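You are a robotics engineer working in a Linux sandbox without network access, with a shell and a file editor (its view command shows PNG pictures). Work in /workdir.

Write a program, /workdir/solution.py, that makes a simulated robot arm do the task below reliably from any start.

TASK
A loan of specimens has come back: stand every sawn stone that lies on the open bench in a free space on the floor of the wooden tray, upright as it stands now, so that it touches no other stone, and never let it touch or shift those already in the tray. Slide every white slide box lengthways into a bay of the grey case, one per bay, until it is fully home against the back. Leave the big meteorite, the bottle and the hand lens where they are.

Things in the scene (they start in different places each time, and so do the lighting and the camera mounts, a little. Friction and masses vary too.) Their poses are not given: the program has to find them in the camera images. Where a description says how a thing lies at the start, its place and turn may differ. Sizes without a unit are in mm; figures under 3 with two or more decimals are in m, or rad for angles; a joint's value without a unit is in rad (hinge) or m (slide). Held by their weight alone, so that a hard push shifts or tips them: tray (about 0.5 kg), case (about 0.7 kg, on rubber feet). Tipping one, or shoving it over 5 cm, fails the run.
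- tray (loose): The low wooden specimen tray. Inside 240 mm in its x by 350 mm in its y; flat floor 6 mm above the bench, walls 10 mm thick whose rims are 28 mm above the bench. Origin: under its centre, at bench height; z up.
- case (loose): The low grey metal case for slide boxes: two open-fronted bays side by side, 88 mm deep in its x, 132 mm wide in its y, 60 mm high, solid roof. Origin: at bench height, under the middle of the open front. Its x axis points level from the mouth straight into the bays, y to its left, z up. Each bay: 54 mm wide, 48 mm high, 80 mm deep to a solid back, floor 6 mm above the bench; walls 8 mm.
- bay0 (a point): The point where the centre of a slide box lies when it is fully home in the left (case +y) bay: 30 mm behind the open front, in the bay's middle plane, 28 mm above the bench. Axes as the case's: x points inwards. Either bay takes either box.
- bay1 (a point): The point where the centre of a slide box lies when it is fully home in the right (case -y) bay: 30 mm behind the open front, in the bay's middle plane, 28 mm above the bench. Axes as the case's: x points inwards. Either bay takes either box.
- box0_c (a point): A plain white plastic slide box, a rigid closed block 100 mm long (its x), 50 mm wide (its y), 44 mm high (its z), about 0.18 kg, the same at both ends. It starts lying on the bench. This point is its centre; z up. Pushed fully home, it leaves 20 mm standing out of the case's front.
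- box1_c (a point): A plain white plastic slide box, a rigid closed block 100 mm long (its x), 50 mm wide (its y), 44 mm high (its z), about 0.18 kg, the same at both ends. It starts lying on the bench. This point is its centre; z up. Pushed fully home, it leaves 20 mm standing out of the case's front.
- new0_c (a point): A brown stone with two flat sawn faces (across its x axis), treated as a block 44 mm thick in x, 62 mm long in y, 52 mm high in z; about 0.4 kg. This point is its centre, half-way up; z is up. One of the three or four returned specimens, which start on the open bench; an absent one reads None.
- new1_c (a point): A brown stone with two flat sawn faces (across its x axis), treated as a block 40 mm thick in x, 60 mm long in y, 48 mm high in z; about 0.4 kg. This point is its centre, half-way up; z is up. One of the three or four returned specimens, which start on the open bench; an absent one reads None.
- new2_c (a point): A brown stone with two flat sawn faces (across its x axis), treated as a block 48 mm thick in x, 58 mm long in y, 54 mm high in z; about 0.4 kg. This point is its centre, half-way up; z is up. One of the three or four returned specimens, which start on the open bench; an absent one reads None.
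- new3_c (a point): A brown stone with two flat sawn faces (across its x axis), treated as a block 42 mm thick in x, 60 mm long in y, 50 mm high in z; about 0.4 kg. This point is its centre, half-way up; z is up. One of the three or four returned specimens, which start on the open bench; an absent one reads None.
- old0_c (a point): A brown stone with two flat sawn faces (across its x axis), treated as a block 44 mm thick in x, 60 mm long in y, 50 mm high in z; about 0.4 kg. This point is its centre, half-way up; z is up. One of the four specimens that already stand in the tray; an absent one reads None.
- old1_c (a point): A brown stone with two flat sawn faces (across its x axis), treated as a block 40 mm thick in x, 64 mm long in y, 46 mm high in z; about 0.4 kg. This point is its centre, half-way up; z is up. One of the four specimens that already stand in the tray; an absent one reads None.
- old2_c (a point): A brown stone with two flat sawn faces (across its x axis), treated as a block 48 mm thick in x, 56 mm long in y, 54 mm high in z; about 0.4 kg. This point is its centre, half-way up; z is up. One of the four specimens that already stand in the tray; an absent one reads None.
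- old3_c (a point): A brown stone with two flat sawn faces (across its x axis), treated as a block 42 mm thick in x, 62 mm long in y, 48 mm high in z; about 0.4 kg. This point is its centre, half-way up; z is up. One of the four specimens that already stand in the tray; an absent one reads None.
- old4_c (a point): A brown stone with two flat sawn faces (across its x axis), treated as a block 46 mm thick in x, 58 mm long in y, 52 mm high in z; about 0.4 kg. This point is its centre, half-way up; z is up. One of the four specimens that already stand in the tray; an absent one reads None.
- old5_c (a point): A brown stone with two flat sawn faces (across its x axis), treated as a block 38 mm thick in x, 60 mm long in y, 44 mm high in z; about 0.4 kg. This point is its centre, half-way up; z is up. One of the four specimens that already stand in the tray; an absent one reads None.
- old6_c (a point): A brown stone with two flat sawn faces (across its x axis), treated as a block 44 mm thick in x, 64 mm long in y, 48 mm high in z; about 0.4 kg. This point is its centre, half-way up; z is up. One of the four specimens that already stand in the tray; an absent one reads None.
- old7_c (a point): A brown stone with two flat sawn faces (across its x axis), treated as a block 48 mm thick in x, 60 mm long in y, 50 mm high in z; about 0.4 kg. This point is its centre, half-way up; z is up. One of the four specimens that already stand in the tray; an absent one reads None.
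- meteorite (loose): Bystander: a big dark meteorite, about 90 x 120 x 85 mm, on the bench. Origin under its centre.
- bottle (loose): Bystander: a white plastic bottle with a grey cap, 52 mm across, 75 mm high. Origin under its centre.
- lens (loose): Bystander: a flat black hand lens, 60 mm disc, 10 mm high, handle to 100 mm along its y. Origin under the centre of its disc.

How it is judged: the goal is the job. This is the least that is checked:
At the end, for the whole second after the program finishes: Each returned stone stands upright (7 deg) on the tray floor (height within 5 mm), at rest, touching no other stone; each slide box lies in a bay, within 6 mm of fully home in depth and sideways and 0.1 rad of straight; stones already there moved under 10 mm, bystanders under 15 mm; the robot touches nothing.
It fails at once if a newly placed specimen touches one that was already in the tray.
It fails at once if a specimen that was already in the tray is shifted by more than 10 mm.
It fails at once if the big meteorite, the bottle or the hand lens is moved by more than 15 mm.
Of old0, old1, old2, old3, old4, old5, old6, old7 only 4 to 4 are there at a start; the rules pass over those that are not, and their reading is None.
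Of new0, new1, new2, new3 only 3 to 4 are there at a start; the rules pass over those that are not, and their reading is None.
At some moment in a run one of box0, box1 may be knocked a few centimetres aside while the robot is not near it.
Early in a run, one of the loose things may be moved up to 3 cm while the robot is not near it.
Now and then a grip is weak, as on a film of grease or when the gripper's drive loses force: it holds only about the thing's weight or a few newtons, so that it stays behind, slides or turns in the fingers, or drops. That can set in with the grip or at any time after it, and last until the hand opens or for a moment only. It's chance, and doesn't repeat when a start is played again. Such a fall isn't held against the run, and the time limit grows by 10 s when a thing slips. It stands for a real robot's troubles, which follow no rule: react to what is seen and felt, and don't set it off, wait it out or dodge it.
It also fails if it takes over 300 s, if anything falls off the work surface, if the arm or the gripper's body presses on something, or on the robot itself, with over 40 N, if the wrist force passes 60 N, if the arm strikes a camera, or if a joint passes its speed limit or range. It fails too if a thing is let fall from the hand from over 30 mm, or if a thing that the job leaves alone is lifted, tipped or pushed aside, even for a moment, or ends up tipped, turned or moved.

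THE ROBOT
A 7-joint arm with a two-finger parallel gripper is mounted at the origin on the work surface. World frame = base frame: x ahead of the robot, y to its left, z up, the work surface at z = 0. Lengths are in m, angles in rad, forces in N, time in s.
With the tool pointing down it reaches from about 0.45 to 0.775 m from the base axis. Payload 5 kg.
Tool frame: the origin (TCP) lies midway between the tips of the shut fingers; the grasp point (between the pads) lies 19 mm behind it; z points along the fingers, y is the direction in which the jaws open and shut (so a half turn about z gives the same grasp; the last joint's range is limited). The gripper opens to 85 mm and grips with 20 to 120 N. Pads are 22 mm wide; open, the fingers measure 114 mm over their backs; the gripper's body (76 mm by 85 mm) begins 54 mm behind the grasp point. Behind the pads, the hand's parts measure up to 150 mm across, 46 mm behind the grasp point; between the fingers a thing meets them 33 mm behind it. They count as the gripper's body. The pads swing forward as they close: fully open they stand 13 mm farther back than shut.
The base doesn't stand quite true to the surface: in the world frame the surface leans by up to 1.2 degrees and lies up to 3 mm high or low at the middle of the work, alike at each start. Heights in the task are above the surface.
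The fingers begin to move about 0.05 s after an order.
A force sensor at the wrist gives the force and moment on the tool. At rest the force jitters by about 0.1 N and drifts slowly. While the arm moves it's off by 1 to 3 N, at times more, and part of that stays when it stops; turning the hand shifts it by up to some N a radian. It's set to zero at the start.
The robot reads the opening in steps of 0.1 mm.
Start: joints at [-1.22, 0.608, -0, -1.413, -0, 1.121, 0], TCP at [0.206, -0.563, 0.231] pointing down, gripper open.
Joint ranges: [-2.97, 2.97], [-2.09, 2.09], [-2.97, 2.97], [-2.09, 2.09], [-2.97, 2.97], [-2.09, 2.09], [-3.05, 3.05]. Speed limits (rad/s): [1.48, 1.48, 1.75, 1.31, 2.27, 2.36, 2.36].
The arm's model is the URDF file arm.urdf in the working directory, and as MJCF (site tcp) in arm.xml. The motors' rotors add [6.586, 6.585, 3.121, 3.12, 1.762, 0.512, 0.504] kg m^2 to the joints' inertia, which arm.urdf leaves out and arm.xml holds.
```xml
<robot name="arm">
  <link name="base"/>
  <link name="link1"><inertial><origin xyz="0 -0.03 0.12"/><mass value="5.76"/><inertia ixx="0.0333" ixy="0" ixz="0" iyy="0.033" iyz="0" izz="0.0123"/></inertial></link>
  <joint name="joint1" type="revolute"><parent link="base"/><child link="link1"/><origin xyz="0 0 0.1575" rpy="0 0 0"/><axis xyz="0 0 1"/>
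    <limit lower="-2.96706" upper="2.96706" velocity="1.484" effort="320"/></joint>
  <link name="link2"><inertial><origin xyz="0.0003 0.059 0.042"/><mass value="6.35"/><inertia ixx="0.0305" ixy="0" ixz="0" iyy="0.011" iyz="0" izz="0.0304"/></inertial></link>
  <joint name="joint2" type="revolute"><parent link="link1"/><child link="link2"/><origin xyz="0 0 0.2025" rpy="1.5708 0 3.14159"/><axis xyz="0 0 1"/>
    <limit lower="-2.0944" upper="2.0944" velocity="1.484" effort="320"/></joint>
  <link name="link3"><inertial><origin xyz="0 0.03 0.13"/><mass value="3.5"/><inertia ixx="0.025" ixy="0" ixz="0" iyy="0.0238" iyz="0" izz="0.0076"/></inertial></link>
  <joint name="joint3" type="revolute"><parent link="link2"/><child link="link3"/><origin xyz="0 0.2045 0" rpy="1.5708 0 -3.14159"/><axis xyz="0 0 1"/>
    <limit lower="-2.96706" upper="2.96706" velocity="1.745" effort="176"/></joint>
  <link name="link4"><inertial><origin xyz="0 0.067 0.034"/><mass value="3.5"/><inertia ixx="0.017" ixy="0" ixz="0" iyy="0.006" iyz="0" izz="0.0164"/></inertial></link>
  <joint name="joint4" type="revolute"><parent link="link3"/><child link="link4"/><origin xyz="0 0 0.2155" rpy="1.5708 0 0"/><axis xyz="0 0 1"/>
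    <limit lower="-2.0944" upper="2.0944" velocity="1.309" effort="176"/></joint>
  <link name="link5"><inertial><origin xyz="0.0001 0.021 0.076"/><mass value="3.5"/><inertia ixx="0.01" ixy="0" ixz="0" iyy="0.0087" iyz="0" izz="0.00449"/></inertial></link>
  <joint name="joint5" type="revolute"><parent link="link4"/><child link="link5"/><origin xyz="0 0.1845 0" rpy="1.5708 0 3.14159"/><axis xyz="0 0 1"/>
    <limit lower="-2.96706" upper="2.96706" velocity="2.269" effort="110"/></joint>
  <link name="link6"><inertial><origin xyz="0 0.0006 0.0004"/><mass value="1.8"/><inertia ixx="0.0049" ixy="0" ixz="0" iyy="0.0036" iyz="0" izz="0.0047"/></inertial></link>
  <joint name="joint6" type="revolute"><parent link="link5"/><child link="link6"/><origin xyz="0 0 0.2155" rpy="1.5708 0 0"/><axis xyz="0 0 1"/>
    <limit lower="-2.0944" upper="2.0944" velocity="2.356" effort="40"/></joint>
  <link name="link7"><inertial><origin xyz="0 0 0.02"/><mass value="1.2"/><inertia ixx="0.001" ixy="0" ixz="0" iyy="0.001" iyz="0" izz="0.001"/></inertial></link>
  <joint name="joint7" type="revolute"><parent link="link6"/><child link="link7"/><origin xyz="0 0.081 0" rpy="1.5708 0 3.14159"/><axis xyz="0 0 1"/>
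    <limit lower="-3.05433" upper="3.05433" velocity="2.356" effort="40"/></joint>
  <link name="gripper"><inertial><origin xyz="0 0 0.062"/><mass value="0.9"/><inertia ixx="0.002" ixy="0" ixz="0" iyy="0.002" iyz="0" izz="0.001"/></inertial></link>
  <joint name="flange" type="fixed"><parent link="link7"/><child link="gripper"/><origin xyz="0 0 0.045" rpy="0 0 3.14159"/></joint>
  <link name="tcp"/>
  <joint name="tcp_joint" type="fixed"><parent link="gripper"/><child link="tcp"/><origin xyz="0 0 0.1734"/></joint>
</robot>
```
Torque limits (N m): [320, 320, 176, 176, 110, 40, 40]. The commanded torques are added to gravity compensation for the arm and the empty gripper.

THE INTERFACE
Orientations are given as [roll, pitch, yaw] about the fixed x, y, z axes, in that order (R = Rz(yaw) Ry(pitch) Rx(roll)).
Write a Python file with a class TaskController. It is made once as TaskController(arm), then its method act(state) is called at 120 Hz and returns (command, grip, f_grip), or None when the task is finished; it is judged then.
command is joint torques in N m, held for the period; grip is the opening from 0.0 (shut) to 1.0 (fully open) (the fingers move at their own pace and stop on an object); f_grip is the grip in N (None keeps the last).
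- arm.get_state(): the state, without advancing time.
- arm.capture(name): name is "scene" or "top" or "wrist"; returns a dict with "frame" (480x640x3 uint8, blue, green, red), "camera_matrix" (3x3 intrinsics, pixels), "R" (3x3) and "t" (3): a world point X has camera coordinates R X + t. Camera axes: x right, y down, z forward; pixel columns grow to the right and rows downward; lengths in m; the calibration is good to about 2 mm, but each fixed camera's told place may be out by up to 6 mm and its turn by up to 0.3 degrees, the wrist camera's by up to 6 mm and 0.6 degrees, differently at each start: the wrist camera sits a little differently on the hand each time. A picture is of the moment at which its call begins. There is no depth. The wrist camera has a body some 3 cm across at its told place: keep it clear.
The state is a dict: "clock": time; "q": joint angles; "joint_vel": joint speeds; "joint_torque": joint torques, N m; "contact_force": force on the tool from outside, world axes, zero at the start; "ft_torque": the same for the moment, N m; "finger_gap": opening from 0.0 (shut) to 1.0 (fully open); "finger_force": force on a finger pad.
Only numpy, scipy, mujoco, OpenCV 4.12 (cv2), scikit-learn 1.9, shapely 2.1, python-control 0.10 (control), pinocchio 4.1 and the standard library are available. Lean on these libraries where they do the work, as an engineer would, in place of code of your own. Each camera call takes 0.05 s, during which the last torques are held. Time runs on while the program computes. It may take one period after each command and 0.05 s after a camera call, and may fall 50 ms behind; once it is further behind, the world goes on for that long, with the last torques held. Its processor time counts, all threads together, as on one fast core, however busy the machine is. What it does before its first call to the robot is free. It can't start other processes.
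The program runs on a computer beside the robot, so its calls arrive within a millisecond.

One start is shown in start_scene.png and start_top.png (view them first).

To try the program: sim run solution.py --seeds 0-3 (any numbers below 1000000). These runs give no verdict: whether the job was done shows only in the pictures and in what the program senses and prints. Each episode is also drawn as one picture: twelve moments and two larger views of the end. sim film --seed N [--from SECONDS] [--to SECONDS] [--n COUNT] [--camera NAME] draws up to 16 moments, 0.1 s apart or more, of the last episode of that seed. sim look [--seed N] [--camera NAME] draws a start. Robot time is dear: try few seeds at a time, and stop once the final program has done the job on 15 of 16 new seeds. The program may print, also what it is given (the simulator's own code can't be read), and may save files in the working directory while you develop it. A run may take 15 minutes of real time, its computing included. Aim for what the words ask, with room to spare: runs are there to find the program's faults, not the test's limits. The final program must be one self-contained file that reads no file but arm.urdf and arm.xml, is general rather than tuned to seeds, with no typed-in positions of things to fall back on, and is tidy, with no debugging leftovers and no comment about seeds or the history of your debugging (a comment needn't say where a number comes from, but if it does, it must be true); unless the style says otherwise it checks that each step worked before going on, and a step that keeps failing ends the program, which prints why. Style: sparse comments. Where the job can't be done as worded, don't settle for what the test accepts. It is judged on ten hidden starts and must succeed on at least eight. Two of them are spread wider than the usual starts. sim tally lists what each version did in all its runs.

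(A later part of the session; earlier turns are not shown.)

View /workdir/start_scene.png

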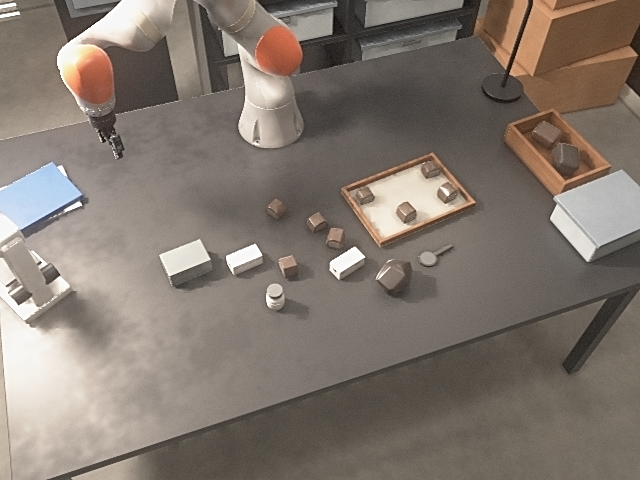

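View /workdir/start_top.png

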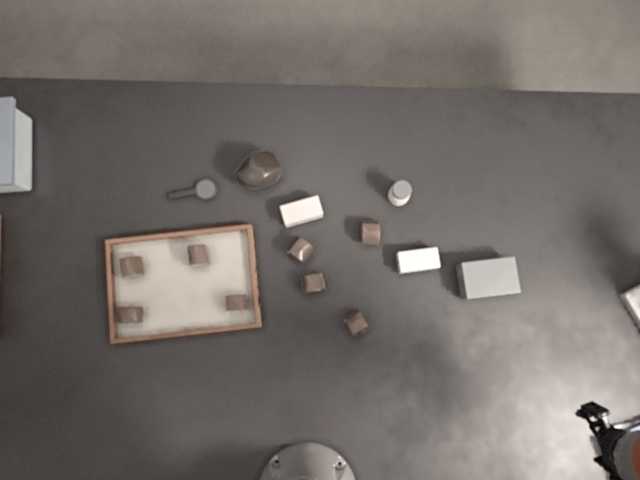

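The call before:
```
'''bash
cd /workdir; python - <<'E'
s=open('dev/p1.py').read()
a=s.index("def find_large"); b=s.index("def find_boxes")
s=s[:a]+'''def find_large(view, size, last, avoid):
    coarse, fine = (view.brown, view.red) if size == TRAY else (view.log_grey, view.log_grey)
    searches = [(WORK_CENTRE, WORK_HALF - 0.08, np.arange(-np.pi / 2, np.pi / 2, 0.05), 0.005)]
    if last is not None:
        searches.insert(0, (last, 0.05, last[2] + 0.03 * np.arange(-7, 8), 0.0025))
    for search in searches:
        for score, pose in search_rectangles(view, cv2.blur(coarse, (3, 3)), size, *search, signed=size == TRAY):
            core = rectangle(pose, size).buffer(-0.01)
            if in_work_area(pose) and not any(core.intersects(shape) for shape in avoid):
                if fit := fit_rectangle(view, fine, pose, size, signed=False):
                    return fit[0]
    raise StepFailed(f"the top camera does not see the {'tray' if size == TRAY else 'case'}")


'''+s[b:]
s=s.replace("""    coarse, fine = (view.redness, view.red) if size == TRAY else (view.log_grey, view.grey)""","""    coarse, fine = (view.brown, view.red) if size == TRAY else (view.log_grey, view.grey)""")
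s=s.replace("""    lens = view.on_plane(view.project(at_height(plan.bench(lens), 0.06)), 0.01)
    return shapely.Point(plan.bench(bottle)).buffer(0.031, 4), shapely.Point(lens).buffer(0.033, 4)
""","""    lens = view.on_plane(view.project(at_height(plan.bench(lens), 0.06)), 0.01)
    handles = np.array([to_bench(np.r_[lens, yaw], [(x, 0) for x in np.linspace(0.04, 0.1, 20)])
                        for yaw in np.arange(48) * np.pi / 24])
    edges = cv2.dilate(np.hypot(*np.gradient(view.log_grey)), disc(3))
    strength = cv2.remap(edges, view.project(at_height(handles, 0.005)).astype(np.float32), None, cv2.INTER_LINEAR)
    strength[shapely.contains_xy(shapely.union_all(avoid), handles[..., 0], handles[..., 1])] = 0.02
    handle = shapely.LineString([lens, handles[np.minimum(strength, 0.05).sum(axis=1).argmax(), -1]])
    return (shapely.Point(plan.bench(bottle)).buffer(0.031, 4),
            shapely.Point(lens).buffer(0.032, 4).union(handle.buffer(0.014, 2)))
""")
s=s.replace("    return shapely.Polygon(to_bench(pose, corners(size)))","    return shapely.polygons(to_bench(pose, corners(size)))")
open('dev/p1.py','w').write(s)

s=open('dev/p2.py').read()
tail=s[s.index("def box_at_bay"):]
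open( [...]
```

View /workdir/dev/m.png

```text
0:8 1:7 2:8 3:7 4:7 5:8 6:7 7:7 8:7 9:7 10:7 11:7 12:7 13:8 14:7 15:7 16:7 17:7 18:8 19:8 20:8 21:7 22:7 23:8 24:7 25:9 26:8 27:8 28:7 29:7 30:8 31:7 32:7 33:8 34:8 35:7 36:8 37:8 38:7 39:7 40:7 41:7 42:8 43:8 44:8 45:7 46:8 47:7 
0:8 1:7 2:8 3:7 4:7 5:8 6:7 7:7 8:7 9:7 10:7 11:7 12:7 13:8 14:7 15:7 16:7 17:7 18:8 19:8 20:8 21:7 22:7 23:8 24:7 25:8 26:8 27:8 28:7 29:7 30:8 31:7 32:7 33:8 34:8 35:7 36:8 37:8 38:7 39:7 40:7 41:7 42:8 43:8 44:8 45:7 46:8 47:7
```

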